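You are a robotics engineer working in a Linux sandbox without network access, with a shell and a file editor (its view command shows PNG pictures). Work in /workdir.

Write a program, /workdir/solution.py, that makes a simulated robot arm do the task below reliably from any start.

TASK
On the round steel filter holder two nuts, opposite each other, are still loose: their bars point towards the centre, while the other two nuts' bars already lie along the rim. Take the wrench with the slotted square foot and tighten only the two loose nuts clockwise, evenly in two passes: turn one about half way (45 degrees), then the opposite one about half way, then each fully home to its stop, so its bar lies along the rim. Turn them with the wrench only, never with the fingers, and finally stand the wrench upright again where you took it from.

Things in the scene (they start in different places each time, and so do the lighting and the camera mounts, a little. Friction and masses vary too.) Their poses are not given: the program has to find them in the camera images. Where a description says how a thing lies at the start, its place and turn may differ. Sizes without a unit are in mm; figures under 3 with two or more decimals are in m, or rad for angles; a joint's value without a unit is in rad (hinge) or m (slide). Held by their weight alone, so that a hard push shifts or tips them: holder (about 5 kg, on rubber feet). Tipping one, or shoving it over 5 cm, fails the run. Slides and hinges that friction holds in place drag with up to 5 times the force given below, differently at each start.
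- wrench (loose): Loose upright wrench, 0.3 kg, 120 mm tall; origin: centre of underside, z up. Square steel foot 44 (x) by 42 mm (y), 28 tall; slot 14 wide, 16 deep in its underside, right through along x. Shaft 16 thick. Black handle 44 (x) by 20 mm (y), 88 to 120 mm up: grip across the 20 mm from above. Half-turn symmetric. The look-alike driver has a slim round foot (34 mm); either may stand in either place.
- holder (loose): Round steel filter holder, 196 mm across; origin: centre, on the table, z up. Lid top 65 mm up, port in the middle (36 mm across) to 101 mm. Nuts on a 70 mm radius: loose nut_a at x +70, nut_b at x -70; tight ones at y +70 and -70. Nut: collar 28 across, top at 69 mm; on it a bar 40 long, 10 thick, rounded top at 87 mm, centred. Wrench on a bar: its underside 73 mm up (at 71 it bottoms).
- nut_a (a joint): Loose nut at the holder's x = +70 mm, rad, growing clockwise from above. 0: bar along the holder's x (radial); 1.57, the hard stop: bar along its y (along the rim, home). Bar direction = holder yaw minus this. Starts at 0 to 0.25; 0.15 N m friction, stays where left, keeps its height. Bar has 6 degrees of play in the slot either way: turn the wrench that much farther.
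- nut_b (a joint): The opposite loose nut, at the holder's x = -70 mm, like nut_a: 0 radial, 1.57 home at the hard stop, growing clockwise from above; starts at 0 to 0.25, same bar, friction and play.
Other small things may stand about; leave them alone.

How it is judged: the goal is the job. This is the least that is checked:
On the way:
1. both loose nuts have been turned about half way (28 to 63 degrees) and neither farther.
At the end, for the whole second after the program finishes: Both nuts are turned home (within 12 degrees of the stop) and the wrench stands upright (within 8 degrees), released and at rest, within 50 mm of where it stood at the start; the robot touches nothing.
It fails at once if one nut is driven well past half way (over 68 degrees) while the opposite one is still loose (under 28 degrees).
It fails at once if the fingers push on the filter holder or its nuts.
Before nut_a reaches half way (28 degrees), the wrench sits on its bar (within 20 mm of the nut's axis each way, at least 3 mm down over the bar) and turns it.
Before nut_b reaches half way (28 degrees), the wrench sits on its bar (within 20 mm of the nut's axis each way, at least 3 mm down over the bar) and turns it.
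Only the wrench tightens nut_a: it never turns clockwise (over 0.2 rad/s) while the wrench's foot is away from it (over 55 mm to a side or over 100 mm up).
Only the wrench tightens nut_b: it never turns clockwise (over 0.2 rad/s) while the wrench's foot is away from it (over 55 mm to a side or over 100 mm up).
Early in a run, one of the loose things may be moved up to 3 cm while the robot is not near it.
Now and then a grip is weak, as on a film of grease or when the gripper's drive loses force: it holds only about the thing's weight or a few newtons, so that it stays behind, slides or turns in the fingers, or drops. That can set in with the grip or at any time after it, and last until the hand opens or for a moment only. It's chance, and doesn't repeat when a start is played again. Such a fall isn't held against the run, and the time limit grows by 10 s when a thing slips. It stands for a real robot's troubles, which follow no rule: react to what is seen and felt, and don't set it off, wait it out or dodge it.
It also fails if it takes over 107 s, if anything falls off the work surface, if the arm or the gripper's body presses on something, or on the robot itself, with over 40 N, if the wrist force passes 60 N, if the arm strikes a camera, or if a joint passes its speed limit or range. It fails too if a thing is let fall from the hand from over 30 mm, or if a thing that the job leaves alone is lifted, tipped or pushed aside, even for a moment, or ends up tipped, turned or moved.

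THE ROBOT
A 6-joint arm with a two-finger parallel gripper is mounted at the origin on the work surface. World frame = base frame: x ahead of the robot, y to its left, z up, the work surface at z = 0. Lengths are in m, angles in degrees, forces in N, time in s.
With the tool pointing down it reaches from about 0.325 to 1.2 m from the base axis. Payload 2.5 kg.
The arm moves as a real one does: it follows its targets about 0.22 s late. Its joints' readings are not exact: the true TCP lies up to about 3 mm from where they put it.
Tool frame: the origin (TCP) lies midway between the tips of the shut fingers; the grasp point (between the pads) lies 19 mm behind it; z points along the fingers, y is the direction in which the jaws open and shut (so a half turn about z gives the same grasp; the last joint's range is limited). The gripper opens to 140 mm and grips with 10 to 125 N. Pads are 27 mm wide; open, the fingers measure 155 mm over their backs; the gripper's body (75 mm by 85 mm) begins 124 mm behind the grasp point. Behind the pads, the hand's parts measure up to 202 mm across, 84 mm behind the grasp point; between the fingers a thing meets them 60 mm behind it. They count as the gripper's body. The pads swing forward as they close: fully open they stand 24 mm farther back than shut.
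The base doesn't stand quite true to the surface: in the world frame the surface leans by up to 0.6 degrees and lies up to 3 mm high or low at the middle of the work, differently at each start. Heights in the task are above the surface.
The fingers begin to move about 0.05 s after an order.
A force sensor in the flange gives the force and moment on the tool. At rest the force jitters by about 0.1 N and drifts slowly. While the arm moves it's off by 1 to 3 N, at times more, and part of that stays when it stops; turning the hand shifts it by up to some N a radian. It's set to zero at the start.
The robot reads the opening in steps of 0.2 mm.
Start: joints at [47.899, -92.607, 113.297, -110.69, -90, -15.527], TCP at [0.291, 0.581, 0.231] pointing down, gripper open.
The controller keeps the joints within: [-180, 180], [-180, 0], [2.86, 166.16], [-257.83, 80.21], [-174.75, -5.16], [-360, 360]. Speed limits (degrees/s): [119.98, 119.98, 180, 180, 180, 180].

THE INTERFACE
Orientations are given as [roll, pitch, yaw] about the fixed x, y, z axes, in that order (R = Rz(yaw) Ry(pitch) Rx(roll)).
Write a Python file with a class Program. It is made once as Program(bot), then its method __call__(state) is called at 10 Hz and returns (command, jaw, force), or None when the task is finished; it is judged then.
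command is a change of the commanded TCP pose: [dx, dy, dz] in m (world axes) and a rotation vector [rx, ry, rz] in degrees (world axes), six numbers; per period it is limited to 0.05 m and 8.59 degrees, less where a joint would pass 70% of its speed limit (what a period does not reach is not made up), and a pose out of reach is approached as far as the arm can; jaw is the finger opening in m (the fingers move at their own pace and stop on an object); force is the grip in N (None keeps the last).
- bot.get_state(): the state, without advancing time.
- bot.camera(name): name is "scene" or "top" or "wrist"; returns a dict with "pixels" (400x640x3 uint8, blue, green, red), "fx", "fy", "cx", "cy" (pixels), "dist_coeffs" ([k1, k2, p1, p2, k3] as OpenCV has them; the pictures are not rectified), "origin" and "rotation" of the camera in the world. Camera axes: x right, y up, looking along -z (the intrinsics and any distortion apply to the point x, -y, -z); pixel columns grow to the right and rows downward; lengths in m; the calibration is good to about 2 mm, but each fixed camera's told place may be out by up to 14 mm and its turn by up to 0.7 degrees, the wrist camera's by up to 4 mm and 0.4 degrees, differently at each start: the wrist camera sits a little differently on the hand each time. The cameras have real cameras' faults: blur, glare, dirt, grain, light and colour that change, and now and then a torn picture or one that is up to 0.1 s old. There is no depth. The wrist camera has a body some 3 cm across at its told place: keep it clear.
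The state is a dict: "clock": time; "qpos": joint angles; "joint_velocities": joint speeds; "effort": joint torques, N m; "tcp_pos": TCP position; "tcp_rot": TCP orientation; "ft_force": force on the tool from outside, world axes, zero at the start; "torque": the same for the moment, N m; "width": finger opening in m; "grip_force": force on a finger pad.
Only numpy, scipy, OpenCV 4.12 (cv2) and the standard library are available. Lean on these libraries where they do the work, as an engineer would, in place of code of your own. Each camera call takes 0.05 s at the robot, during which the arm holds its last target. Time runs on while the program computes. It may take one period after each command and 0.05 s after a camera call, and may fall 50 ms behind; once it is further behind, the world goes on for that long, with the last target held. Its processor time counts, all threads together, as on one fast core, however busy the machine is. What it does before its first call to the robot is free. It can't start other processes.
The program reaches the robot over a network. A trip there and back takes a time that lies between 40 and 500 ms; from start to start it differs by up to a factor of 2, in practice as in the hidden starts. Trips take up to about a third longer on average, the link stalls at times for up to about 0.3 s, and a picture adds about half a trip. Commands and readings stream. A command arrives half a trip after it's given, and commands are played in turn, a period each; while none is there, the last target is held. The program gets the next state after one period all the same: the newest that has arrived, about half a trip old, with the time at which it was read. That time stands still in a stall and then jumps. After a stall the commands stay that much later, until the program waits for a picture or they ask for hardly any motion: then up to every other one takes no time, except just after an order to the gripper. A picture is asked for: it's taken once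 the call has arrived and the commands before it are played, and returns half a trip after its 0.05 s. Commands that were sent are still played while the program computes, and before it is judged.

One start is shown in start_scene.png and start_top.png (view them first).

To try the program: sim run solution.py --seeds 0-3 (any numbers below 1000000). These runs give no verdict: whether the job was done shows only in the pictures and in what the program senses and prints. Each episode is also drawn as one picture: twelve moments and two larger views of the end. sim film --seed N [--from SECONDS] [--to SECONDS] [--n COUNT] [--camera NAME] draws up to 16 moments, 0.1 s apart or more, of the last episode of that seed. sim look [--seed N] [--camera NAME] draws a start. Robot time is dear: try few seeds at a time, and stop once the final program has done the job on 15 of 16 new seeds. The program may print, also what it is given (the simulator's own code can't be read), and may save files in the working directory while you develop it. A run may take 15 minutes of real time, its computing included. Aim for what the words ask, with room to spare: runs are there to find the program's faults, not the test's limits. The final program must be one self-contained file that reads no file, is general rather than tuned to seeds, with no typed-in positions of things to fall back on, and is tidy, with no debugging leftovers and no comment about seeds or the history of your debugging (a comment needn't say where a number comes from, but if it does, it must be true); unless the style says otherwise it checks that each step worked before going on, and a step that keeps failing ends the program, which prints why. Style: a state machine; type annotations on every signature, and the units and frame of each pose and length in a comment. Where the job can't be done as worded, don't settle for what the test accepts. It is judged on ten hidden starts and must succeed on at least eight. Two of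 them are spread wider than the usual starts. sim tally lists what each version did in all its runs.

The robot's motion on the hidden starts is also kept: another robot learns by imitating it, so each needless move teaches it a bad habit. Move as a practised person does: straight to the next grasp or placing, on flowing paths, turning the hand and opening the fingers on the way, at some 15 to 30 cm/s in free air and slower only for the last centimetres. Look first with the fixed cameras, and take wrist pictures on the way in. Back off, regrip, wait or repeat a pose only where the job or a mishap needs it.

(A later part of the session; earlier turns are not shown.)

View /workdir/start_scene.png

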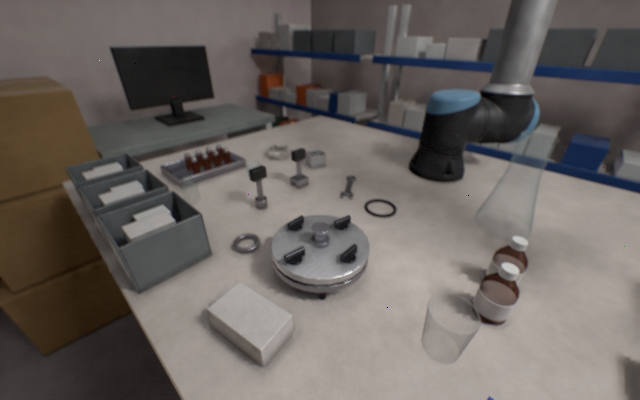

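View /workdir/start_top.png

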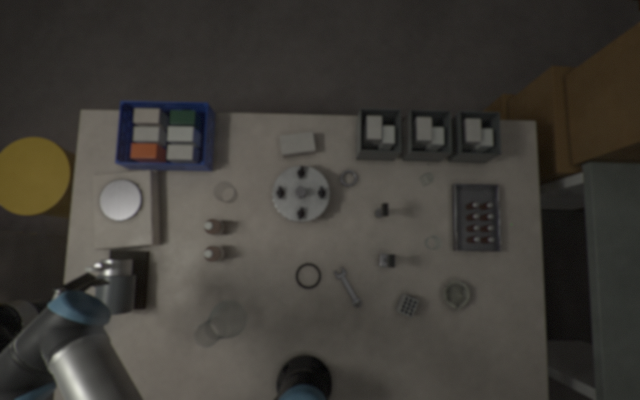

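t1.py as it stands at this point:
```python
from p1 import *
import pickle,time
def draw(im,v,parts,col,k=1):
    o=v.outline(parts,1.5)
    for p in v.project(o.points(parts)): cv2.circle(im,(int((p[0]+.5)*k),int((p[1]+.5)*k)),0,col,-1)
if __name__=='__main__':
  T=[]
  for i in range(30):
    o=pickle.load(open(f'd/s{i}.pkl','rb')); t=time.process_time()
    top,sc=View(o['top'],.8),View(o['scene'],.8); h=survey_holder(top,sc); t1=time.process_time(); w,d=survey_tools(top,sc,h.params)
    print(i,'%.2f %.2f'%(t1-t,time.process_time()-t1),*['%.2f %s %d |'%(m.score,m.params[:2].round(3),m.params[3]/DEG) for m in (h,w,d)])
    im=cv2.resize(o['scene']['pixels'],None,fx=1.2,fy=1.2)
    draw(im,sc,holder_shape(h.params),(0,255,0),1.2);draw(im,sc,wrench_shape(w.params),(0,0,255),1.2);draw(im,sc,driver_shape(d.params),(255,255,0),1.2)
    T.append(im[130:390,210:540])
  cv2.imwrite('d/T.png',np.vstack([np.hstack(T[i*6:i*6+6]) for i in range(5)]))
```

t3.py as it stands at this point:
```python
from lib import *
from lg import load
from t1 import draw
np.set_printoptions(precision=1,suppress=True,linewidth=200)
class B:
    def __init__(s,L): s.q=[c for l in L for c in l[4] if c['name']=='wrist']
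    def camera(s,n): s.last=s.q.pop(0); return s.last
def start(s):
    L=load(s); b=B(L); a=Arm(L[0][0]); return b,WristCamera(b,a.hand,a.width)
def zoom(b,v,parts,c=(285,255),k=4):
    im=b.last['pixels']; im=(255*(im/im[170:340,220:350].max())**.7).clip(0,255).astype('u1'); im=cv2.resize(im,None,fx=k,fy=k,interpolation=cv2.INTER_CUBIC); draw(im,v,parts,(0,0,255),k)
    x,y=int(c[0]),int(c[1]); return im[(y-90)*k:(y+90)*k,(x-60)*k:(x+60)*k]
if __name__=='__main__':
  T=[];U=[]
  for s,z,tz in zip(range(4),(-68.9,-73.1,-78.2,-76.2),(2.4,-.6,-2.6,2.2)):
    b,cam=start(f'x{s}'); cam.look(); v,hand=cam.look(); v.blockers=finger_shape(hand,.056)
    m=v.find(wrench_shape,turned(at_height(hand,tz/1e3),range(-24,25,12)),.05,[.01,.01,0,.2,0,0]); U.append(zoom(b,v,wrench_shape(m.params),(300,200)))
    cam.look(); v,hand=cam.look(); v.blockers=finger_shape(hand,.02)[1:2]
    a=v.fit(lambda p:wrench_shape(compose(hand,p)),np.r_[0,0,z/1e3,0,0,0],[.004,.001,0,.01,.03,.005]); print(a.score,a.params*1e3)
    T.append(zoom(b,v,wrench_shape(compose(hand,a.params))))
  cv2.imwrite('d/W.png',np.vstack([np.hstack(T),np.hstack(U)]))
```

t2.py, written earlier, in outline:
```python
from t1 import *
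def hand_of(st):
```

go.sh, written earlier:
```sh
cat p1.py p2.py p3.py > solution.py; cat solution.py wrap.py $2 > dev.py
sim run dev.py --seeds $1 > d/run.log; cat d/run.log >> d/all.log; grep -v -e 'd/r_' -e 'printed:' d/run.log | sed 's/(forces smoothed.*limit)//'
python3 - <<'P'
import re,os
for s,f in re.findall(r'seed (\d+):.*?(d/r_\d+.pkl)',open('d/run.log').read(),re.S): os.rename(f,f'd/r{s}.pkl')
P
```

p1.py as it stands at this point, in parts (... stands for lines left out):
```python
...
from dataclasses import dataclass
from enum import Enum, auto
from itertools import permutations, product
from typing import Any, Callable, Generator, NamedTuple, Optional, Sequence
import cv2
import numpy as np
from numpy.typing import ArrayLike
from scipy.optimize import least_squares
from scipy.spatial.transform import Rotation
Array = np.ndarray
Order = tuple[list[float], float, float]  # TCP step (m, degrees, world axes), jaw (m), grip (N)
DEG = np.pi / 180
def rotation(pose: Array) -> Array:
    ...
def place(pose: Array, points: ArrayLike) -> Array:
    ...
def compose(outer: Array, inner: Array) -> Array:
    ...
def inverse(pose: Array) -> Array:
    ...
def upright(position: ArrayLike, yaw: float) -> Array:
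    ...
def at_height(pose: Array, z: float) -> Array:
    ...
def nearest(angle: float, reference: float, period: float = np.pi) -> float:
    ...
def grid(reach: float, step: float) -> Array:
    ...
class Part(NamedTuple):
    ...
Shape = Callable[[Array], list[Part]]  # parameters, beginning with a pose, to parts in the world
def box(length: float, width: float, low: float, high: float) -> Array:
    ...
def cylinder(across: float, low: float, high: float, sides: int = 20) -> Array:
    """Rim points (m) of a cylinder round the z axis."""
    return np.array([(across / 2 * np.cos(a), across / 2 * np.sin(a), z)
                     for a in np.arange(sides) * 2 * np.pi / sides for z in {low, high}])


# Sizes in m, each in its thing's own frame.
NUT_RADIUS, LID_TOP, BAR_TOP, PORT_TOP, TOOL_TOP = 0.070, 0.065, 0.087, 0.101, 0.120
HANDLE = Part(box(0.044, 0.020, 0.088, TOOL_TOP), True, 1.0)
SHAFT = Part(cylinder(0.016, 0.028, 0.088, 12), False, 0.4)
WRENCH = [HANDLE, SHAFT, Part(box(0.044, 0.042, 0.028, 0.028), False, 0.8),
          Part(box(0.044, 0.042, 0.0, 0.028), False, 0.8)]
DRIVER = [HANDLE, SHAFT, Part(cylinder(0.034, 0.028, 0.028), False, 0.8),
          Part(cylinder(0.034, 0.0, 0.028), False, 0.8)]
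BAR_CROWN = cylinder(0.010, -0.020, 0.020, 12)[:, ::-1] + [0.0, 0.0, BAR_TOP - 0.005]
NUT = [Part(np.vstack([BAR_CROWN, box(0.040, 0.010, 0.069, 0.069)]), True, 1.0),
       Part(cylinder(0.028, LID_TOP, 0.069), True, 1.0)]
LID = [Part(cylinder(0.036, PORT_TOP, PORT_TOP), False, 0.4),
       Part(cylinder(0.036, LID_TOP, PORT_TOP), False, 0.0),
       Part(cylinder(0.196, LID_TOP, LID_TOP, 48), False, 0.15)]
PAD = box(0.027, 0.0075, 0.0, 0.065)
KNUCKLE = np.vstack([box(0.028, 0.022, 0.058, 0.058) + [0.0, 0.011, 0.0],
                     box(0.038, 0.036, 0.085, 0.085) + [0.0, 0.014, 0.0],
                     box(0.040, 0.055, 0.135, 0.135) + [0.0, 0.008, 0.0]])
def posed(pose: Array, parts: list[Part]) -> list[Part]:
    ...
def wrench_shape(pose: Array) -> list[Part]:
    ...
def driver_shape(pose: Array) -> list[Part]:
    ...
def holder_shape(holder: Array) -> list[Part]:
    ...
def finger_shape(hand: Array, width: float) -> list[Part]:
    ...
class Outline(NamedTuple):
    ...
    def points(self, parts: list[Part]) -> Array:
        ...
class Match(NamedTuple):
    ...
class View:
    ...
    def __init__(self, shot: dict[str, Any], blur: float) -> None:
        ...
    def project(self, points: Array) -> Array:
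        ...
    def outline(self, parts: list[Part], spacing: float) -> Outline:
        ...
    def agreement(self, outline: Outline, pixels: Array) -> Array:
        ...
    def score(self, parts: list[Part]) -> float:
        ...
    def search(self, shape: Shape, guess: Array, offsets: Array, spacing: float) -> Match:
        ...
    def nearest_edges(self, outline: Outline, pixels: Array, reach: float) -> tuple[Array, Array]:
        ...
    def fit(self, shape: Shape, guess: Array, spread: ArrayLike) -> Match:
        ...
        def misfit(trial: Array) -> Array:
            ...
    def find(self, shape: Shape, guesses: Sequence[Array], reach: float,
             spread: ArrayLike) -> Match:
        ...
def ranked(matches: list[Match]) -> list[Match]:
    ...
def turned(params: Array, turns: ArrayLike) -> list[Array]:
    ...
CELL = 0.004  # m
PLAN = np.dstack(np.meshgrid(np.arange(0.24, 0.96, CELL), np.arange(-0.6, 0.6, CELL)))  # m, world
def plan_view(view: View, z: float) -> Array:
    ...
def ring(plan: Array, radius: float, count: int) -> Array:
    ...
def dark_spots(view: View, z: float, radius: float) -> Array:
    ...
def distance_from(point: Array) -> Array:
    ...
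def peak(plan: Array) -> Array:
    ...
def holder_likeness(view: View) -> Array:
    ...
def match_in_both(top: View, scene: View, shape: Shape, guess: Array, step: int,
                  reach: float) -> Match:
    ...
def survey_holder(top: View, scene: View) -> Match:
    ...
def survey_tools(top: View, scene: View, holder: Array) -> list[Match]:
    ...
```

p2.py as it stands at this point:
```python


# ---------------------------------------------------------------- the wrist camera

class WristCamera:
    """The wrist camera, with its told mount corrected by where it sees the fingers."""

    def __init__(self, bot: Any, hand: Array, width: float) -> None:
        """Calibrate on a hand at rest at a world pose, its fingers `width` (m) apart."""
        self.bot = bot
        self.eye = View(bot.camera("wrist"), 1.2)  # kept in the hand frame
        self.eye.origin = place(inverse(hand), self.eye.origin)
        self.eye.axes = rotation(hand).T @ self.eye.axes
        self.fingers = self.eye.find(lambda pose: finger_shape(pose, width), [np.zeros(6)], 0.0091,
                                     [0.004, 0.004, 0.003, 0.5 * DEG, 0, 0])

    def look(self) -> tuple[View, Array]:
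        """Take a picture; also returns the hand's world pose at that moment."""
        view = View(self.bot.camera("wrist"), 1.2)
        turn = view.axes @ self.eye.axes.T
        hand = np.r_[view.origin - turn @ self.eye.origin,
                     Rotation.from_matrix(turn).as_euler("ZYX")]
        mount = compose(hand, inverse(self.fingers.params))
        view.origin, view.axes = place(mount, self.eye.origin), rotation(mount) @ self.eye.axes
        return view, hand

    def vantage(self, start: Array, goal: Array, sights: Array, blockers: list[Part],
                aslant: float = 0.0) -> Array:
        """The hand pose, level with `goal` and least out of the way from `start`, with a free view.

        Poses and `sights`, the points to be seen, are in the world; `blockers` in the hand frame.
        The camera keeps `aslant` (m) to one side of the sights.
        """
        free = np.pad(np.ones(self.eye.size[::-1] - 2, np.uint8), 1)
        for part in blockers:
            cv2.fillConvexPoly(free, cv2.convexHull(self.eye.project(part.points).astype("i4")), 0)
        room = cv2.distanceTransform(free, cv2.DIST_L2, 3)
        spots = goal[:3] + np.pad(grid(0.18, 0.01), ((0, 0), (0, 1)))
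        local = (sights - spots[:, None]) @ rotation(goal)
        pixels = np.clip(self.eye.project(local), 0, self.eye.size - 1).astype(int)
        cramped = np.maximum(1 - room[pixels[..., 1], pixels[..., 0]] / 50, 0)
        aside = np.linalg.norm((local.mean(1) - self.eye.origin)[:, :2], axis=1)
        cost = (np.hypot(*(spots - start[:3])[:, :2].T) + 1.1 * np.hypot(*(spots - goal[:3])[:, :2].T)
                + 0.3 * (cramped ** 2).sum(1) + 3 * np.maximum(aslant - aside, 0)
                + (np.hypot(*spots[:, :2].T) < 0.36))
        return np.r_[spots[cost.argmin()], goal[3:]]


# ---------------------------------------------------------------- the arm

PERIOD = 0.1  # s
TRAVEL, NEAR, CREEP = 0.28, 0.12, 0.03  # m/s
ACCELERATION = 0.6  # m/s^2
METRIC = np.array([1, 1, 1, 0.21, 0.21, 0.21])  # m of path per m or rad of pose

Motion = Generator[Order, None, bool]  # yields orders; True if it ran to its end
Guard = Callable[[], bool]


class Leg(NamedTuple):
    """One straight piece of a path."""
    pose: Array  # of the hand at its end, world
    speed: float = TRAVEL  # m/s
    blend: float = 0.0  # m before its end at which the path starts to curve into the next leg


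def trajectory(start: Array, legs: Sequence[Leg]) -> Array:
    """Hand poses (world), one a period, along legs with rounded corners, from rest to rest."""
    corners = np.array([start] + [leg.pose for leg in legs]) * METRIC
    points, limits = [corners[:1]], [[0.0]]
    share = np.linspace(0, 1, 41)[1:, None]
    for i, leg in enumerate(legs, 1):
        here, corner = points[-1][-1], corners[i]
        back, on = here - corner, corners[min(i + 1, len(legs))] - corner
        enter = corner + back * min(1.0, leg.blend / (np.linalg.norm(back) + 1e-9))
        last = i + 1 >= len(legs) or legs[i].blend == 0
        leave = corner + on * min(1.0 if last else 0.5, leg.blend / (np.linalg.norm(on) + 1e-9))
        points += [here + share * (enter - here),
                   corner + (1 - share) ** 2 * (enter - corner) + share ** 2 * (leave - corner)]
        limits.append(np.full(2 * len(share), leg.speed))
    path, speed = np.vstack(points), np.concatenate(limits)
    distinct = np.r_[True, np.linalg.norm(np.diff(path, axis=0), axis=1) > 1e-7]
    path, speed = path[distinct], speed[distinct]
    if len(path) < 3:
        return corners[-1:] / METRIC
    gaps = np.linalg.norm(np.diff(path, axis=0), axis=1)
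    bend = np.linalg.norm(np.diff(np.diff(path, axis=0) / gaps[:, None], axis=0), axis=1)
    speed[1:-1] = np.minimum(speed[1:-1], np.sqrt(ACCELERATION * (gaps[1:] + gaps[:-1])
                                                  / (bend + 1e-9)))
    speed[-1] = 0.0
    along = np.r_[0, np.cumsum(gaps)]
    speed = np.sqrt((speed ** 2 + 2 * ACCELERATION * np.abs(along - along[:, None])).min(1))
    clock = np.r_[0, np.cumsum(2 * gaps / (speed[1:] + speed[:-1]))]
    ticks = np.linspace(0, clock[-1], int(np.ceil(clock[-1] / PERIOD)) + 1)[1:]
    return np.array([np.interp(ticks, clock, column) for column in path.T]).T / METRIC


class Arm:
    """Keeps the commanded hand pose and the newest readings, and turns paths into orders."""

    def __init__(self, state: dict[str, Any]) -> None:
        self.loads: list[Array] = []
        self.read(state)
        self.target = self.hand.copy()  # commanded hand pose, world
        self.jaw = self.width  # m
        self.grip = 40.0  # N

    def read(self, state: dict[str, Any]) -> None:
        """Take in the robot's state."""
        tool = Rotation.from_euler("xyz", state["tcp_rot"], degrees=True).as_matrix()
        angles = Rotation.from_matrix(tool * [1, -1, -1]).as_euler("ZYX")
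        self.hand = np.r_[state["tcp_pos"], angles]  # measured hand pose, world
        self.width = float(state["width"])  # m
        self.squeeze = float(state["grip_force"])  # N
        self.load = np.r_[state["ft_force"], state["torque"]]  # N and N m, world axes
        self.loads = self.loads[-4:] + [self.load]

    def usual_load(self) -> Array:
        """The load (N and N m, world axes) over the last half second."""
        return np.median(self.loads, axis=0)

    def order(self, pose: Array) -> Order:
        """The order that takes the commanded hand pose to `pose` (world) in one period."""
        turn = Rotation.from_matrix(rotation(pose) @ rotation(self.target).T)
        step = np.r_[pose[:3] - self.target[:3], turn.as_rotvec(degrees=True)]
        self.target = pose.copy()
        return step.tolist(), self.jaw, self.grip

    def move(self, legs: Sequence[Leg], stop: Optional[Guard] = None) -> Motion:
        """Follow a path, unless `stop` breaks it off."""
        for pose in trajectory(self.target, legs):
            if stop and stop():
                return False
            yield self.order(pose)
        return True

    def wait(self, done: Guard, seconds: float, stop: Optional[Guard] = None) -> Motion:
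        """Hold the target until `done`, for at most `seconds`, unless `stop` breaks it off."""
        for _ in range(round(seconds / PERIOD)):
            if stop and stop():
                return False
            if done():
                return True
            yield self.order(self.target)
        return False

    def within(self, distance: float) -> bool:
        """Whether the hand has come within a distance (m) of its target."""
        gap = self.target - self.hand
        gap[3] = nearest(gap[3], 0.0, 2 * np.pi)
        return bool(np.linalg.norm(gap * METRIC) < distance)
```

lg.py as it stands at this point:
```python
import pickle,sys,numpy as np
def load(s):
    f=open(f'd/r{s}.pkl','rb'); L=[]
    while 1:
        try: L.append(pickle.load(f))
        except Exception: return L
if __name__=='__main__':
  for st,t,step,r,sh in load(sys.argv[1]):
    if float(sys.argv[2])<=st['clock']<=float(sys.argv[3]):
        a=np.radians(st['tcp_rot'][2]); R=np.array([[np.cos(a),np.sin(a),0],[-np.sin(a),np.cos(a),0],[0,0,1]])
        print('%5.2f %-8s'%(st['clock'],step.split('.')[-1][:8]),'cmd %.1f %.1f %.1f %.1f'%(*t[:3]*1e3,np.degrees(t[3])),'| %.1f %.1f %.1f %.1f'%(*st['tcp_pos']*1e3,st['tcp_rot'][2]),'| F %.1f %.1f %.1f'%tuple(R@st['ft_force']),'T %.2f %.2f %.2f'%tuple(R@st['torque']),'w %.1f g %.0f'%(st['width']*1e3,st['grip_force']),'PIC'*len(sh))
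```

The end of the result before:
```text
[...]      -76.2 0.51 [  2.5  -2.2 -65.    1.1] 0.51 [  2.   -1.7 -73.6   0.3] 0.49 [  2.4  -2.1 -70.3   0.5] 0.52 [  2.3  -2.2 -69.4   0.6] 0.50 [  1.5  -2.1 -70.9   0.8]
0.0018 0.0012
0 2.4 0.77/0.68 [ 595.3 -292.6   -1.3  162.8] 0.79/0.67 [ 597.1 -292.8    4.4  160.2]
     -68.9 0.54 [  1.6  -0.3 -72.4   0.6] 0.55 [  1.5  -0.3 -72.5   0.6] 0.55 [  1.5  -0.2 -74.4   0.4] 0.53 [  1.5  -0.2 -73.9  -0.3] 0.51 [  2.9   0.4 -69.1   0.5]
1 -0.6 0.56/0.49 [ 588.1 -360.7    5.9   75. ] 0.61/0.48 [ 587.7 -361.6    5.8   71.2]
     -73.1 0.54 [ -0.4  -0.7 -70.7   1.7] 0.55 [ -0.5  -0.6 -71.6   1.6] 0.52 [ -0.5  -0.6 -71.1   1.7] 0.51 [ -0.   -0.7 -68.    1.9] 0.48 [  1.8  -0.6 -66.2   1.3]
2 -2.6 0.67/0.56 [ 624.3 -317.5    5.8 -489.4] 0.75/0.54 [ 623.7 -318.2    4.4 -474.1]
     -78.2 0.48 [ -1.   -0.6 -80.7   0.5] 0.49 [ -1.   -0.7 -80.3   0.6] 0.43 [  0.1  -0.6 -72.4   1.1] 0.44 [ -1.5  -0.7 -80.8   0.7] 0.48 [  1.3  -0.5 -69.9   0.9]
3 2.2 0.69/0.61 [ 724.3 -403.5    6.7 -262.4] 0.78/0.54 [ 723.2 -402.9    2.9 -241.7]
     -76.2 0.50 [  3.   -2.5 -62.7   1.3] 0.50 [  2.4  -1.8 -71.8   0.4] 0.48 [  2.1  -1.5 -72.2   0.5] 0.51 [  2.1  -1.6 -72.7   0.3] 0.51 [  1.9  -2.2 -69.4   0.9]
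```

```bash
cd /workdir; python3 - <<'E'
s=open('p1.py').read()
a=s.index("HANDLE = Part"); b=s.index("BAR_CROWN")
s=s[:a]+'''# Rounded edges make the handle and the foot look a little smaller than they are.
STEM = [Part(box(0.0428, 0.0188, TOOL_TOP, TOOL_TOP), False, 0.9),
        Part(box(0.0428, 0.0188, 0.088, TOOL_TOP), True, 0.9),
        Part(cylinder(0.016, 0.028, 0.088, 12), False, 0.4)]
WRENCH = STEM + [Part(box(0.0434, 0.0414, low, 0.028), False, 0.8) for low in (0.028, 0.0)]
DRIVER = STEM + [Part(cylinder(0.034, low, 0.028), False, 0.8) for low in (0.028, 0.0)]
'''+s[b:]
open('p1.py','w').write(s)
E
cat > p3.py <<'E'


# ---------------------------------------------------------------- the job

HALF, HOME = 45 * DEG, 90 * DEG  # nut angles, clockwise
SLACK = 9 * DEG  # the bar's play in the slot plus the handle's twist between the pads
GRIP_HEIGHT = 0.078  # m from the wrench's underside up to the TCP
BOTTOMED, SEATED, CARRY = 0.071, 0.0745, 0.134  # m from the surface up to the wrench's underside
OPEN, AJAR = 0.056, 0.030  # m between the fingers
GRIP = 25.0  # N: turns a stiff nut, yet lets a blocked wrench slide before the wrist is overloaded
TOUCH, KNOCK = 6.0, 15.0  # N
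DRAG, STOP_RISE, TORQUE_LIMIT = 0.07, 0.15, 1.4  # N m about the vertical
TOOL_SPREAD = [0.01, 0.01, 0.001, 0.2, 0, 0]
HELD_SPREAD = [0.004, 0.001, 0.005, 0.01, 0.04, 0.003]
HOLDER_SPREAD = [0.01, 0.01, 0.004, 0.1, 0, 0, 0.2, 0.2]
MAX_SETBACKS = 4  # in any one step


class Step(Enum):
    """States of the job; each is carried out by the Program method of the same name."""
    SURVEY = auto()
    APPROACH = auto()
    GRASP = auto()
    INSPECT = auto()
    SEAT = auto()
    TURN = auto()
    STAND = auto()
    CHECK = auto()
    REGRIP = auto()
    SEARCH = auto()
    DONE = auto()
    FAILED = auto()


Action = Generator[Order, None, Step]  # yields orders; returns the next step


class Program:
    """The state machine."""

    def __init__(self, bot: Any) -> None:
        cv2.setNumThreads(1)
        self.bot = bot
        self.arm = Arm(bot.get_state())
        self.camera: WristCamera
        self.holder = np.zeros(8)  # world pose, then the loose nuts' angles (rad, clockwise)
        self.wrench = np.zeros(6)  # world pose at which the wrench was last seen or put
        self.driver = np.zeros(6)  # world pose of the other tool
        self.home: Optional[Array] = None  # world pose the wrench was first taken from
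        self.held = np.zeros(6)  # the wrench's pose in the hand frame
        self.way_out: list[Leg] = []  # how the next path has to begin
        self.nut: Optional[int] = None  # the loose nut whose turn it is
        self.tight = [False, False]  # whether each loose nut's stop has been felt
        self.slipped = False  # whether the grip needs renewing
        self.setbacks = dict.fromkeys(Step, 0)
        self.step = Step.SURVEY
        self.orders = self.run()

    def __call__(self, state: dict[str, Any]) -> Optional[Order]:
        self.arm.read(state)
        return next(self.orders, None)

    def run(self) -> Generator[Order, None, None]:
        """Carry out steps until the job is done or given up."""
        while self.step not in (Step.DONE, Step.FAILED):
            self.step = yield from getattr(self, self.step.name.lower())()

    def setback(self, reason: str, remedy: Step) -> Step:
        """Report that the current step failed; give up if it keeps failing."""
        self.setbacks[self.step] += 1
        if self.setbacks[self.step] > MAX_SETBACKS:
            print(f"Giving up in {self.step.name}: {reason}.")
            return Step.FAILED
        print(f"{self.step.name}: {reason}; going on with {remedy.name}.")
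        return remedy

    # ------------------------------------------------------------ helpers

    def hand_for(self, wrench: Array, height: Optional[float] = None) -> Array:
        """Hand pose (world) that puts the wrench at a world pose, or a height (m) over it."""
        hand = compose(wrench, inverse(self.held))
        hand[2] += height or 0.0
        hand[3] = nearest(hand[3], wrench[3], 2 * np.pi)
        return hand

    def under_nut(self, nut: int, angle: float, yaw: float) -> Array:
        """World pose on the surface under a nut, along its bar at `angle`, near `yaw` (rad)."""
        centre = place(self.holder, [NUT_RADIUS * (1 - 2 * nut), 0.0, 0.0])
        return upright(centre, nearest(self.holder[3] - angle, yaw))

    def empty(self) -> bool:
        """Whether the fingers have shut on nothing."""
        return self.arm.width < 0.010

    def grip_gave(self) -> bool:
        """Whether the fingers have lost their force or been prised apart by the handle."""
        return self.arm.squeeze < 0.4 * GRIP or self.arm.width > 0.0225

    def travel(self, legs: list[Leg], stop: Optional[Guard] = None) -> Motion:
        """Leave the last place by its way out and flow on into a path."""
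        legs, self.way_out = self.way_out + legs, []
        return (yield from self.arm.move(legs, stop))

    def leave_upwards(self, hand: Array, z: float) -> None:
        """Have the next path rise from a hand pose to height z (m, world) first."""
        self.way_out.append(Leg(at_height(hand, max(z, hand[2])), blend=0.025))

    def lower(self, legs: list[Leg], careful: float, within: float) -> Motion:
        """Follow a path that ends going down. On touching anything, hold there and return False.

        Contact is looked for most keenly in the last `careful` (m); the path is over once the
        hand is `within` (m) of its end.
        """
        arm, end = self.arm, legs[-1].pose
        free = arm.usual_load()[2]

        def touched() -> bool:
            nonlocal free
            over = np.linalg.norm(arm.hand[:2] - end[:2]) < 0.03
            if not over or arm.hand[2] > end[2] + careful:
                free = arm.usual_load()[2]
            return self.empty() or (over and arm.load[2] - free > TOUCH)

        if (yield from self.travel(legs, touched)):
            yield from arm.wait(lambda: arm.within(within) or touched(), 2.0)
        if not touched():
            return True
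        if self.empty():
            yield from arm.brake()
        else:
            yield arm.order(at_height(arm.target, min(arm.hand[2] + 0.001, arm.target[2] + 0.04)))
            yield from arm.move([Leg(at_height(arm.target, arm.hand[2] + 0.001))])
            yield from arm.wait(lambda: arm.load[2] - free < TOUCH and arm.within(0.002), 1.0)
        return False

    def shut(self) -> Motion:
        """Close the fingers; True if they hold the handle squarely."""
        arm = self.arm
        arm.jaw, arm.grip, self.slipped = 0.0, GRIP, False
        return (yield from arm.wait(lambda: not self.grip_gave(), 1.5, self.empty))

    def let_go(self, opening: float) -> Motion:
        """Open the fingers to `opening` (m); True once they have."""
        self.arm.jaw = opening
        return (yield from self.arm.wait(lambda: self.arm.width > opening - 0.004, 1.5))

    def see_held(self, view: View, hand: Array) -> Match:
        """The wrench's pose in the hand frame, from a picture taken at a hand pose (world)."""
        def shape(held: Array) -> list[Part]:
            return wrench_shape(compose(hand, held))

        view.blockers = finger_shape(hand, 0.02)[::2]
        same = view.fit(shape, self.held, HELD_SPREAD)
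        trials = [compose(np.array([self.held[0], self.held[1], z, 0, pitch * DEG, 0]),
                          upright([0, 0, -0.104], 0))
                  for z in np.arange(-0.012, 0.04, 0.005) for pitch in (-12, -6, -3, 0, 3, 6, 12)]
        moved = view.fit(shape, max(trials, key=lambda held: view.score(shape(held))), HELD_SPREAD)
        return moved if moved.score > same.score + 0.05 else same

    def see_holder(self, view: View) -> Match:
        """The holder's world pose and its loose nuts' angles."""
        if self.nut is None:
            return view.find(holder_shape, turned(self.holder, (-7, 0, 7, 90)), 0.057, HOLDER_SPREAD)
        holder = view.find(holder_shape, [self.holder], 0.03, HOLDER_SPREAD).params
        for index in (6, 7):
            trials = [np.r_[holder[:index], angle * DEG, holder[index + 1:]]
                      for angle in range(0, 91, 6)]
            holder = max(trials, key=lambda trial: view.score(holder_shape(trial)))
        return view.fit(holder_shape, holder, HOLDER_SPREAD)

    def next_job(self) -> Step:
        """Choose the nut to turn: any still loose, else any not yet tight, in their order."""
        order = [self.nut, 1 - self.nut]
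        todo = ([nut for nut in order if self.holder[6 + nut] < HALF - 10 * DEG]
                + [nut for nut in order if not self.tight[nut]])
        if not todo:
            return Step.STAND
        self.nut = todo[0]
        return Step.SEAT

    # ------------------------------------------------------------ steps

    def survey(self) -> Action:
        """Find the holder and the tools with the fixed cameras; calibrate the wrist camera."""
        top, scene = (View(self.bot.camera(name), 0.8) for name in ("top", "scene"))
        self.camera = WristCamera(self.bot, self.arm.hand, self.arm.width)
        holder = survey_holder(top, scene)
        wrench, driver = survey_tools(top, scene, holder.params)
        self.holder, self.wrench, self.driver = holder.params, wrench.params, driver.params
        ease = 0.04 * self.setbacks[Step.SURVEY]
        for name, match, least in (("fingers", self.camera.fingers, 0.84), ("holder", holder, 0.62),
                                   ("wrench", wrench, 0.55), ("driver", driver, 0.55)):
            if match.score < least - ease:
                yield self.arm.order(self.arm.target)
                return self.setback(f"no clear sight of the {name}", Step.SURVEY)
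        return Step.APPROACH

    def approach(self) -> Action:
        """Swing over to the wrench and, on the way in, make sure of it and of its pose."""
        arm, start = self.arm, self.arm.target
        self.wrench[3] = nearest(self.wrench[3], start[3])
        sights = place(self.wrench, [[0, 0, 0], [0, 0, TOOL_TOP]])
        look = self.camera.vantage(start, at_height(self.wrench, TOOL_TOP + 0.06), sights,
                                   finger_shape(np.zeros(6), OPEN),
                                   0.085 + 0.02 * self.setbacks[Step.APPROACH])
        via = at_height((start + look) / 2, start[2])
        via[:2] *= (np.hypot(*start[:2]) + np.hypot(*look[:2])) / 2 / np.hypot(*via[:2])
        arm.jaw = OPEN
        yield from self.travel([Leg(via, blend=1.0), Leg(look)])
        view, hand = self.camera.look()
        view.blockers = finger_shape(hand, OPEN)
        wrench = view.find(wrench_shape, turned(self.wrench, range(-84, 90, 12)), 0.057, TOOL_SPREAD)
        driver = view.fit(driver_shape, wrench.params, TOOL_SPREAD)
        if max(wrench.score, driver.score) < 0.48:
            return self.setback("no tool seen here", Step.APPROACH)
        if driver.score > wrench.score + 0.03:
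            self.wrench, self.driver = self.driver, driver.params
            return self.setback("this tool has the round foot", Step.APPROACH)
        self.wrench = wrench.params
        if driver.score > wrench.score - 0.03:
            return self.setback("the foot's shape is unclear", Step.APPROACH)
        return Step.GRASP

    def grasp(self) -> Action:
        """Take the standing wrench by its handle."""
        arm = self.arm
        self.held = upright([0, 0, -GRIP_HEIGHT], 0)
        self.wrench[3] = nearest(self.wrench[3], arm.target[3])
        if self.home is None:
            self.home = self.wrench.copy()
        hand = self.hand_for(self.wrench)
        legs = [Leg(self.hand_for(self.wrench, 0.085), blend=0.1),
                Leg(self.hand_for(self.wrench, 0.052)), Leg(hand, NEAR)]
        reached = yield from self.lower(legs, 0.05, 0.012)
        if not (reached and (yield from self.shut())):
            return self.setback("no good grip on the handle", Step.SEARCH)
        self.leave_upwards(hand, self.holder[2] + CARRY + GRIP_HEIGHT)
        return Step.STAND if all(self.tight) else Step.INSPECT

    def inspect(self) -> Action:
        """Carry the wrench to the holder; on the way in, measure the nuts and the wrench's foot."""
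        arm, first = self.arm, self.nut is None
        yaw = nearest(self.holder[3] - self.holder[6 + (self.nut or 0)], arm.target[3])
        sights = place(self.holder, cylinder(2 * NUT_RADIUS, BAR_TOP, BAR_TOP, 4))
        height = self.holder[2] + CARRY + GRIP_HEIGHT + 0.015 * self.setbacks[Step.INSPECT]
        look = self.camera.vantage(arm.target, upright([*self.holder[:2], height], yaw), sights,
                                   finger_shape(np.zeros(6), 0.02) + wrench_shape(self.held))
        if not (yield from self.travel([Leg(look)], self.empty)):
            yield from arm.brake()
        sightings: list[Array] = []
        for _ in range(4):  # a torn or stale picture is outvoted by the next ones
            if self.empty():
                return self.setback("the wrench is not in the hand", Step.SEARCH)
            view, hand = self.camera.look()
            view.blockers = finger_shape(hand, 0.02) + wrench_shape(compose(hand, self.held))
            score, holder = self.see_holder(view)
            if score < 0.45:
                continue
            if any(np.linalg.norm(holder[:2] - other[:2]) < 0.0015
                   and np.abs(holder[3:] - other[3:]).max() < 3 * DEG for other in sightings):
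                break
            sightings.append(holder)
        else:
            if sightings:
                self.holder[:2] = sightings[-1][:2]
            return self.setback("no clear sight of the nuts", Step.INSPECT)

        self.holder = holder
        if first:  # the holder shows the surface's height better than the small wrench does
            self.held[2] += holder[2] - self.home[2]
            self.home[2] = holder[2]
            self.nut = int(place(inverse(holder), hand[:3])[0] < 0)
        seen = self.see_held(view, hand).params
        if abs(seen[2] - self.held[2]) > 0.011 or abs(seen[4]) > 4 * DEG:
            print("The wrench has slipped in the fingers.")
            self.held, self.slipped = seen, True
        else:  # only the foot's place along the line of sight is in doubt
            sight = seen[:3] - self.camera.eye.origin
            self.held[:2] = (seen[:3] + sight * (self.held[2] - seen[2]) / sight[2])[:2]
        return self.next_job()

    def seat(self) -> Action:
        """Lower the slot over the bar of the nut whose turn it is."""
        arm = self.arm
        base = self.under_nut(self.nut, self.holder[6 + self.nut], arm.target[3])
        depth = BOTTOMED - 0.005 if self.slipped else SEATED
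        legs = [Leg(self.hand_for(base, CARRY), blend=0.04),
                Leg(self.hand_for(base, BAR_TOP + 0.006)), Leg(self.hand_for(base, depth), CREEP)]
        reached = yield from self.lower(legs, 0.03, 0.004)
        if self.empty():
            return self.setback("the wrench is not in the hand", Step.SEARCH)
        if not reached:
            height = arm.touch[2] - self.hand_for(base)[2]
            if height > BAR_TOP - 0.005:
                self.leave_upwards(arm.target, self.hand_for(base, CARRY)[2])
                remedy = Step.STAND if self.setbacks[Step.SEAT] % 2 else Step.INSPECT
                return self.setback("the slot did not go over the bar", remedy)
            self.held[2] = base[2] + BOTTOMED + 0.001 - arm.target[2]
            self.slipped |= height > SEATED + 0.003
        self.wrench = at_height(base, base[2] + BOTTOMED)
        return Step.REGRIP if self.slipped or self.grip_gave() else Step.TURN

    def turn(self) -> Action:
        """Turn the nut half way or, in the second pass, until its stop is felt."""
        arm, nut = self.arm, self.nut
        goal = HALF if min(self.holder[6:]) < HALF - 10 * DEG else HOME
        start = at_height(self.wrench, arm.target[2] + self.held[2])
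        along = self.under_nut(nut, goal, start[3])[3]  # the wrench's yaw along the finished bar
        rest = arm.usual_load()
        dragging: list[float] = []  # torques (N m) felt while the nut should be turning

        def past(angle: float) -> Array:
            return self.hand_for(upright(start[:3], along - angle))

        def halted() -> bool:
            yaw = nearest(arm.hand[3], along, 2 * np.pi)
            torque = arm.load[5] - rest[5]
            if self.grip_gave() or arm.knocked() or torque > TORQUE_LIMIT:
                return True
            self.wrench[3] = yaw
            if along - yaw < 5 * DEG or goal == HALF or not dragging:
                if start[3] - yaw > SLACK + 3 * DEG:
                    dragging.append(torque)
                return False
            return torque > np.median(dragging[-5:]) + STOP_RISE

        legs = ([Leg(past(SLACK), 0.19)] if goal == HALF else
                [Leg(past(SLACK - 2 * DEG), 0.19), Leg(past(SLACK + 11 * DEG), 0.025)])
        if (yield from arm.move(legs, halted)):
            yield from arm.wait(lambda: arm.within(0.006), 2.0, halted)
        stopped, beyond = halted(), along - self.wrench[3]
        if self.grip_gave():
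            return self.setback("the grip gave way", Step.REGRIP)

        at_stop = goal == HOME and stopped and beyond > 4 * DEG
        eased = past(beyond - SLACK if stopped and not at_stop else 0.0)
        self.way_out = [Leg(eased, blend=0.004)]
        self.leave_upwards(eased, self.holder[2] + CARRY - self.held[2])
        self.holder[6 + nut], self.wrench[3] = goal, eased[3]
        if stopped and not at_stop:
            return self.setback("the wrench jammed", Step.INSPECT)
        if goal == HOME and not at_stop:
            return self.setback("the nut's stop was not felt", Step.INSPECT)
        if goal == HALF and np.median(dragging or [0.0]) < DRAG:
            return self.setback("the nut's drag was not felt", Step.INSPECT)
        self.tight[nut], self.nut = at_stop, 1 - nut
        return self.next_job()

    def stand(self) -> Action:
        """Stand the wrench where it was taken from and let go."""
        self.home[3] = nearest(self.home[3], self.arm.target[3])
        legs = [Leg(self.hand_for(self.home, CARRY), blend=0.025),
                Leg(self.hand_for(self.home, 0.04)), Leg(self.hand_for(self.home, 0.007), NEAR),
                Leg(self.hand_for(self.home), CREEP)]
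        yield from self.lower(legs, 0.04, 0.002)
        if self.empty():
            return self.setback("the wrench is not in the hand", Step.SEARCH)
        self.wrench = self.home.copy()
        while not (yield from self.let_go(OPEN)):
            if self.setback("the fingers did not open", Step.STAND) is Step.FAILED:
                return Step.FAILED
        return Step.CHECK

    def check(self) -> Action:
        """Rise clear of the wrench and see that it stands."""
        yield from self.travel([Leg(at_height(self.arm.target, self.home[2] + TOOL_TOP + 0.06))])
        view, hand = self.camera.look()
        view.blockers = finger_shape(hand, OPEN)
        score, seen = view.find(wrench_shape, turned(self.home, (-10, 0, 10)), 0.02, TOOL_SPREAD)
        if score < 0.45:
            remedy = Step.SEARCH if self.setbacks[Step.CHECK] % 2 else Step.CHECK
            return self.setback("the wrench is not seen standing", remedy)
        self.wrench = seen
        if not all(self.tight):
            return Step.GRASP
        print("Both nuts are at their stops and the wrench stands in its place.")
        return Step.DONE

    def regrip(self) -> Action:
        """Renew the grip while the wrench rests on a nut."""
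        yield from self.let_go(max(AJAR, self.arm.width + 0.012))
        self.held = upright([*self.held[:2], -GRIP_HEIGHT], 0)
        yield from self.arm.move([Leg(self.hand_for(self.wrench), NEAR)])
        yield from self.arm.wait(lambda: self.arm.within(0.003), 2.0)
        if not (yield from self.shut()):
            return self.setback("no good grip on the handle", Step.SEARCH)
        yield from self.arm.move([Leg(self.hand_for(self.wrench, SEATED - BOTTOMED), CREEP)])
        return Step.TURN

    def search(self) -> Action:
        yield from self.let_go(OPEN)
        yield from self.arm.move([Leg(at_height(self.arm.target,.3))])
        self.camera.look(); self.camera.look()
        return Step.FAILED
E
python3 - <<'E'
s=open('p2.py').read()
s=s.replace('''        self.grip = 40.0  # N
''','''        self.grip = 10.0  # N
        self.pace = np.zeros(6)  # the last order's change of pose
        self.touch = self.hand  # measured hand pose (world) at the last contact
''')
s=s.replace('''        self.target = pose.copy()
''','''        self.pace, self.target = pose - self.target, pose.copy()
''')
s=s.replace('''    def order(self''','''    def knocked(self) -> bool:
        """Whether the force has just jumped."""
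        return bool(np.linalg.norm((self.load - self.loads[0])[:3]) > KNOCK)

    def order(self''')
s=s.replace('''    def wait(self''','''    def brake(self) -> Motion:
        """Come to rest smoothly, without going any lower, after a path was broken off."""
        for _ in range(3):
            pose = self.target + self.pace / 2
            yield self.order(at_height(pose, max(pose[2], self.target[2])))
        return True

    def wait(self''')
s=s.replace('METRIC = ','TOUCH, KNOCK = 6.0, 25.0  # N\nMETRIC = ',1)
open('p2.py','w').write(s)
s=open('p3.py').read()
s=s.replace("TOUCH, KNOCK = 6.0, 15.0  # N\n","")
s=s.replace("""            yield arm.order(at_height(arm.target, min(arm.hand[2] + 0.001, arm.target[2] + 0.04)))
            yield from arm.move([Leg(at_height(arm.target, arm.hand[2] + 0.001))])
""","""            arm.touch = arm.hand
            rise = arm.touch[2] + 0.001 - arm.target[2]
            for z in np.linspace(arm.target[2], arm.target[2] + rise, 2 + int(abs(rise) / 0.03))[1:]:
                yield arm.order(at_height(arm.target, z))
""")
open('p3.py','w').write(s)
E
cat > trace.py <<'E'
_find=View.find
def _f(s,shape,*a):
    m=_find(s,shape,*a)
    if shape is wrench_shape: print('  W %.2f'%m.score,m.params[:4])
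    if shape is holder_shape: print('  H %.2f'%m.score,m.params[:3],(m.params[[3,6,7]]/DEG).round(1))
    return m
View.find=_f
_sh=_P.see_held
def _g(s,*a):
    m=_sh(s,*a); print('  held %.2f'%m.score,m.params[:3],(m.params[3:]/DEG).round(1),'exp %.4f'%s.held[2]); return m
_P.see_held=_g
_tn=_P.turn
def _t(s):
    t0=s.arm.usual_load()[5]; r=yield from _tn(s); print('  turn t=%.1f'%s.bot.get_state()['clock'],'ang %.1f'%((s.holder[3]-s.arm.hand[3])/DEG%180),'T %.2f'%(s.arm.load[5]-t0),'w %.1f g %.0f'%(s.arm.width*1e3,s.arm.squeeze)); return r
_P.turn=_t
E
export OMP_NUM_THREADS=1 OPENBLAS_NUM_THREADS=1; python3 t1.py | cut -d'|' -f2,3 | paste - - ; bash go.sh 0-5 trace.py
```

```text
 0.65 [ 0.59  -0.296] 18 | 0.73 [ 0.454 -0.216] 144 	 0.66 [ 0.59 -0.34] 0 | 0.75 [ 0.472 -0.248] 0 
 0.71 [ 0.628 -0.304] 144 | 0.77 [ 0.454 -0.284] 144 	 0.63 [ 0.724 -0.398] 162 | 0.76 [ 0.416 -0.264] 18 
 0.68 [ 0.636 -0.256] 162 | 0.72 [ 0.486 -0.302] 0 	 0.67 [ 0.462 -0.3  ] 162 | 0.74 [ 0.594 -0.29 ] 162 
 0.61 [ 0.516 -0.27 ] 18 | 0.69 [ 0.628 -0.312] 18 	 0.70 [ 0.616 -0.294] 36 | 0.81 [ 0.438 -0.262] 144 
 0.65 [ 0.502 -0.3  ] 162 | 0.67 [ 0.614 -0.31 ] 162 	 0.67 [ 0.482 -0.222] 18 | 0.74 [ 0.552 -0.33 ] 144 
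 0.70 [ 0.574 -0.266] 18 | 0.77 [ 0.434 -0.332] 0 	 0.64 [ 0.4   -0.288] 144 | 0.72 [ 0.642 -0.286] 18 
 0.68 [ 0.652 -0.248] 162 | 0.62 [ 0.456 -0.298] 0 	 0.72 [ 0.602 -0.244] 144 | 0.74 [ 0.468 -0.21 ] 0 
 0.64 [ 0.488 -0.246] 36 | 0.69 [ 0.618 -0.29 ] 162 	 0.67 [ 0.5   -0.268] 162 | 0.68 [ 0.588 -0.27 ] 18 
 0.64 [ 0.548 -0.25 ] 18 | 0.62 [ 0.474 -0.3  ] 36 	 0.71 [ 0.422 -0.308] 0 | 0.72 [ 0.604 -0.314] 0 
 0.69 [ 0.46  -0.292] 18 | 0.73 [ 0.642 -0.288] 36 	 0.65 [ 0.456 -0.292] 0 | 0.69 [ 0.632 -0.228] 0 
 0.65 [ 0.438 -0.35 ] 36 | 0.67 [ 0.62  -0.342] 0 	 0.73 [ 0.428 -0.278] 144 | 0.76 [ 0.616 -0.252] 18 
 0.73 [ 0.458 -0.236] 18 | 0.77 [ 0.614 -0.292] 162 	 0.70 [ 0.652 -0.314] 0 | 0.73 [ 0.462 -0.28 ] 144 
 0.76 [ 0.582 -0.24 ] 162 | 0.77 [ 0.494 -0.254] 0 	 0.60 [ 0.614 -0.342] 18 | 0.65 [ 0.452 -0.308] 18 
 0.67 [ 0.43 -0.24] 0 | 0.73 [ 0.59  -0.316] 162 	 0.69 [ 0.592 -0.26 ] 144 | 0.75 [ 0.476 -0.238] 162 
 0.68 [ 0.642 -0.248] 36 | 0.68 [ 0.448 -0.262] 36 	 0.64 [ 0.686 -0.398] 162 | 0.78 [ 0.454 -0.31 ] 0 
seed 0: ran (33.94 s, 0.82 s of it while the program computed)
  peaks : {'wrist_N': 7.42, 'joint_speed': 0.35}
      W 0.80 [ 0.5971 -0.291   0.0016  0.1645]
      H 0.78 [ 0.601  -0.0438  0.0033] [138.8  10.9   0.8]
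      H 0.79 [ 0.6013 -0.044   0.0039] [138.8  10.8   0.7]
      held 0.53 [-0.0017 -0.0004 -0.0774] [0.1 0.8 0.1] exp -0.0757
      turn t=13.4 ang 52.4 T 0.24 w 19.4 g 25
      turn t=18.0 ang 53.2 T 0.15 w 19.4 g 26
      turn t=22.4 ang 97.9 T 0.64 w 19.4 g 27
      turn t=27.3 ang 97.4 T 0.49 w 19.4 g 26
      W 0.81 [ 0.5965 -0.2921  0.0033 -2.9711]
    Both nuts are at their stops and the wrench stands in its place.
seed 1: ran (37.67 s, 0.99 s of it while the program computed)
  peaks : {'wrist_N': 7.09, 'joint_speed': 0.29}
      W 0.60 [ 0.5876 -0.3598  0.0007  0.0765]
    APPROACH: this tool has the round foot; going on with APPROACH.
      W 0.43 [ 0.4695 -0.2653  0.0005 -0.0309]
    APPROACH: this tool has the round foot; going on with APPROACH.
      W 0.71 [ 0.5874 -0.3588  0.002   0.0827]
      H 0.79 [0.5884 0.0449 0.0003] [41.5 11.5  4.4]
      H 0.76 [0.5886 0.0446 0.0004] [41.2 11.2  4.5]
      held 0.47 [-0.0036 -0.0016 -0.0759] [-0.1  1.8 -0.1] exp -0.0796
      turn t=16.7 ang 53.0 T 0.62 w 19.2 g 30
      turn t=21.1 ang 53.0 T 0.48 w 19.2 g 29
      turn t=25.7 ang 99.3 T 0.93 w 19.2 g 34
      turn t=30.5 ang 98.5 T 0.67 w 19.2 g 31
      W 0.69 [ 0.5897 -0.3577  0.0014  0.0808]
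    Both nuts are at their stops and the wrench stands in its place.
seed 2: ran (34.51 s, 0.74 s of it while the program computed)
  peaks : {'wrist_N': 9.37, 'joint_speed': 0.3}
      W 0.63 [ 0.623  -0.314  -0.0008  2.6624]
      H 0.75 [ 0.5895 -0.0397  0.001 ] [150.1   6.1   9.6]
      H 0.76 [ 0.59  -0.04   0.001] [150.2   5.7   9.8]
      held 0.50 [ 0.001  -0.0001 -0.076 ] [0.1 0.3 0.3] exp -0.0763
      turn t=13.3 ang 53.2 T 0.60 w 19.2 g 27
      turn t=17.8 ang 52.6 T 0.47 w 19.2 g 27
      turn t=22.4 ang 99.0 T 0.89 w 19.4 g 31
      turn t=27.3 ang 99.0 T 0.71 w 19.2 g 29
      W 0.75 [ 0.6232 -0.3162  0.0013 -0.4749]
    Both nuts are at their stops and the wrench stands in its place.
seed 3: ran (41.39 s, 3.02 s of it while the program computed)
  peaks : {'wrist_N': 7.35, 'joint_speed': 0.32}
    SURVEY: no clear sight of the fingers; going on with SURVEY.
    SURVEY: no clear sight of the fingers; going on with SURVEY.
    SURVEY: no clear sight of the fingers; going on with SURVEY.
    SURVEY: no clear sight of the fingers; going on with SURVEY.
      W 0.71 [ 0.7247 -0.4021  0.0027 -0.2614]
      H 0.79 [ 0.6188 -0.1085  0.0022] [14.3  7.9 11.1]
      H 0.79 [ 0.6193 -0.1089  0.003 ] [14.1  8.3 10.6]
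      held 0.52 [-0.0003 -0.0015 -0.0749] [ 0.7  0.4 -0.2] exp -0.0777
      turn t=20.7 ang 53.1 T 0.70 w 19.2 g 29
      turn t=25.1 ang 52.9 T 0.68 w 19.2 g 29
      turn t=29.7 ang 99.3 T 0.99 w 19.2 g 33
      turn t=34.6 ang 99.3 T 0.98 w 19.2 g 33
      W 0.73 [ 0.7246 -0.4036  0.0033 -0.2616]
    Both nuts are at their stops and the wrench stands in its place.
seed 4: ran (33.94 s, 0.72 s of it while the program computed)
  peaks : {'wrist_N': 9.07, 'joint_speed': 0.29}
      W 0.71 [ 0.6583 -0.258  -0.0009 -0.4119]
      H 0.82 [ 0.5737 -0.0466  0.0023] [131.7  13.2  11.5]
      H 0.84 [ 0.5743 -0.0465  0.003 ] [131.6  13.5  11.3]
      held 0.46 [-0.0037 -0.0008 -0.0719] [0.1 1.5 0. ] exp -0.0741
      turn t=13.6 ang 52.4 T 0.58 w 19.4 g 27
      turn t=17.8 ang 53.2 T 0.21 w 19.4 g 25
      turn t=22.2 ang 98.8 T 0.89 w 19.4 g 30
      turn t=26.9 ang 98.0 T 0.58 w 19.4 g 27
      W 0.83 [ 0.6569 -0.2568  0.0036 -3.537 ]
    Both nuts are at their stops and the wrench stands in its place.
seed 5: ran (34.5 s, 0.82 s of it while the program computed)
  peaks : {'wrist_N': 7.93, 'joint_speed': 0.29}
      W 0.79 [ 0.4648 -0.3058 -0.0003 -0.155 ]
      H 0.86 [0.5282 0.0368 0.0006] [176.3  12.6  14. ]
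      H 0.84 [0.5285 0.0364 0.0008] [176.2  13.   14.1]
      held 0.46 [-0.0029 -0.0007 -0.0802] [0.5 0.7 0. ] exp -0.0768
      turn t=13.7 ang 52.9 T 0.59 w 19.4 g 27
      turn t=17.9 ang 52.8 T 0.37 w 19.2 g 26
      turn t=22.5 ang 99.2 T 0.97 w 19.4 g 32
      turn t=27.3 ang 98.3 T 0.69 w 19.4 g 28
      W 0.80 [ 0.4645 -0.3071  0.0009 -3.2955]
    Both nuts are at their stops and the wrench stands in its place.
seed 0 drawn, picture: /workdir/pics/film_51_0.png
seed 1 drawn, picture: /workdir/pics/film_51_1.png
seed 2 drawn, picture: /workdir/pics/film_51_2.png
seed 3 drawn, picture: /workdir/pics/film_51_3.png
seed 4 drawn, picture: /workdir/pics/film_51_4.png
seed 5 drawn, picture: /workdir/pics/film_51_5.png
6 run
```

```bash
cd /workdir; export OMP_NUM_THREADS=1 OPENBLAS_NUM_THREADS=1; cat p1.py p2.py > lib.py; for s in 0 1 2 3 4 5; do cp d/r$s.pkl d/ry$s.pkl; done; cat > t5.py <<'E'
from t3 import *
from t2 import hand_of
import pickle
np.set_printoptions(precision=1,suppress=True,linewidth=200)
class C:
    def __init__(s,c): s.last=c
    def camera(s,n): return s.last
for i in range(30):
    o=pickle.load(open(f'd/s{i}.pkl','rb')); a=Arm(o['st']); c=WristCamera(C(o['wrist']),a.hand,a.width); print('%.2f'%c.fingers.score,c.fingers.params[:3]*1e3,end='\n' if i%5==4 else ' | ')
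S=[.01,.01,.001,.2,0,0]
def foot(parts): return [p._replace(weight=0.) for p in parts[:3]]+parts[3:]
T=[]
def ev(tag,b,v,g):
    m=v.find(wrench_shape,turned(g,range(0,180,12)),.057,S); d=v.fit(driver_shape,m.params,S)
    o=v.outline(wrench_shape(m.params),2)
    if o.unseen>.15*len(o.dark) or m.score<.35: return
    print(tag,'obl %.0f'%(1e3*np.hypot(*(v.origin-m.params[:3])[:2])),'all %.2f %.2f'%(m.score,d.score),'foot %.2f %.2f'%(v.score(foot(wrench_shape(m.params))),v.score(foot(driver_shape(d.params)))))
    if tag=='W y1': T.extend([zoom(b,v,f(x.params),v.project(m.params[:3]+[0,0,.05])) for f,x in((wrench_shape,m),(driver_shape,d))])
for s in ['y%d'%i for i in range(6)]+['x%d'%i for i in range(4)]:
    b,cam=start(s)
    if s=='y3':
        print(cam.fingers); im=b.last['pixels'].copy(); draw(im,cam.eye,finger_shape(cam.fingers.params,.14),(0,0,255)); F=cv2.resize(im,(1152,720))
    v,hand=cam.look(); v.blockers=finger_shape(hand,.056); ev('W '+s,b,v,at_height(hand,0))
for i in (0,1,2,3,5,6,7,8):
    sh=pickle.load(open(f'd/e{i}.pkl','rb'))[0]; o=pickle.load(open(f'd/s{i}.pkl','rb'))
    top,sc=View(o['top'],.8),View(o['scene'],.8); h=survey_holder(top,sc); w,d=survey_tools(top,sc,h.params)
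    for k in (2,4):
        v=View(sh[k],1.2); v.blockers=finger_shape(hand_of(sh[k]['st']),.06)
        ev(f'W e{i}',None,v,w.params); ev(f'D e{i}',None,v,d.params)
cv2.imwrite('d/W.png',np.hstack(T+[F]))
E
python3 t5.py | sort -s -k1,1.1 | cut -c1-200
```

View /workdir/d/W.png

```text
0.92 [-3.4 -1.3  1.9] | 0.92 [-2.9  2.3  0.8] | 0.93 [-4.1 -1.3 -0.6] | 0.68 [-3.   2.1 -2.3] | 0.91 [-0.4 -0.5 -2.7]
0.91 [ 1.7 -1.5 -1.3] | 0.92 [-1.6 -1.6  3.2] | 0.92 [-1.7  0.5  1.5] | 0.89 [-2.3  0.7  0.9] | 0.91 [-1.  -2.3  1.1]
0.92 [-3.4  2.3 -1.7] | 0.92 [-4.5 -2.1 -1.4] | 0.92 [-0.1  0.1  3.1] | 0.66 [-2.8 -0.5 -2.6] | 0.93 [-2.9 -1.1  1.2]
0.69 [-2.   4.7  0.9] | 0.89 [-3.6  0.1  2.2] | 0.91 [ 1.1 -0.   2.7] | 0.91 [-3.5 -1.   2.6] | 0.92 [-1.9  1.7  0.3]
0.89 [-1.5 -0.5  2. ] | 0.92 [-0.  -0.8  1.4] | 0.93 [-2.5 -1.1 -1.1] | 0.92 [-2.5 -1.   3.7] | 0.91 [ 1.9  2.8 -0.9]
0.92 [-2.8  2.4  1. ] | 0.92 [-4.3  0.6  1.2] | 0.92 [-0.9 -3.2 -1.3] | 0.91 [ 0.9  1.2 -1.1] | 0.90 [-3.5 -0.7  2.2]
D e0 obl 64 all 0.56 0.76 foot 0.26 0.63
D e1 obl 162 all 0.62 0.73 foot 0.31 0.56
D e1 obl 69 all 0.57 0.71 foot 0.32 0.57
D e2 obl 71 all 0.57 0.73 foot 0.27 0.65
D e3 obl 153 all 0.62 0.83 foot 0.29 0.82
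D e3 obl 64 all 0.59 0.83 foot 0.26 0.73
D e5 obl 121 all 0.66 0.84 foot 0.30 0.80
D e5 obl 56 all 0.56 0.74 foot 0.27 0.53
D e6 obl 151 all 0.61 0.71 foot 0.32 0.43
D e6 obl 67 all 0.53 0.62 foot 0.16 0.15
D e7 obl 60 all 0.56 0.83 foot 0.26 0.80
D e8 obl 135 all 0.67 0.84 foot 0.44 0.63
D e8 obl 74 all 0.58 0.76 foot 0.25 0.61
Match(score=0.6828904151916504, params=array([-0.,  0., -0.,  0.,  0.,  0.]))
W y4 obl 52 all 0.55 0.60 foot 0.52 0.54
W x0 obl 75 all 0.75 0.68 foot 0.57 0.24
W x1 obl 79 all 0.54 0.51 foot 0.46 0.32
W x2 obl 62 all 0.65 0.62 foot 0.51 0.29
W x3 obl 65 all 0.68 0.67 foot 0.48 0.28
W e0 obl 163 all 0.84 0.64 foot 0.85 0.24
W e2 obl 153 all 0.75 0.65 foot 0.69 0.26
W e5 obl 189 all 0.79 0.70 foot 0.74 0.36
W e7 obl 150 all 0.73 0.67 foot 0.57 0.27
```

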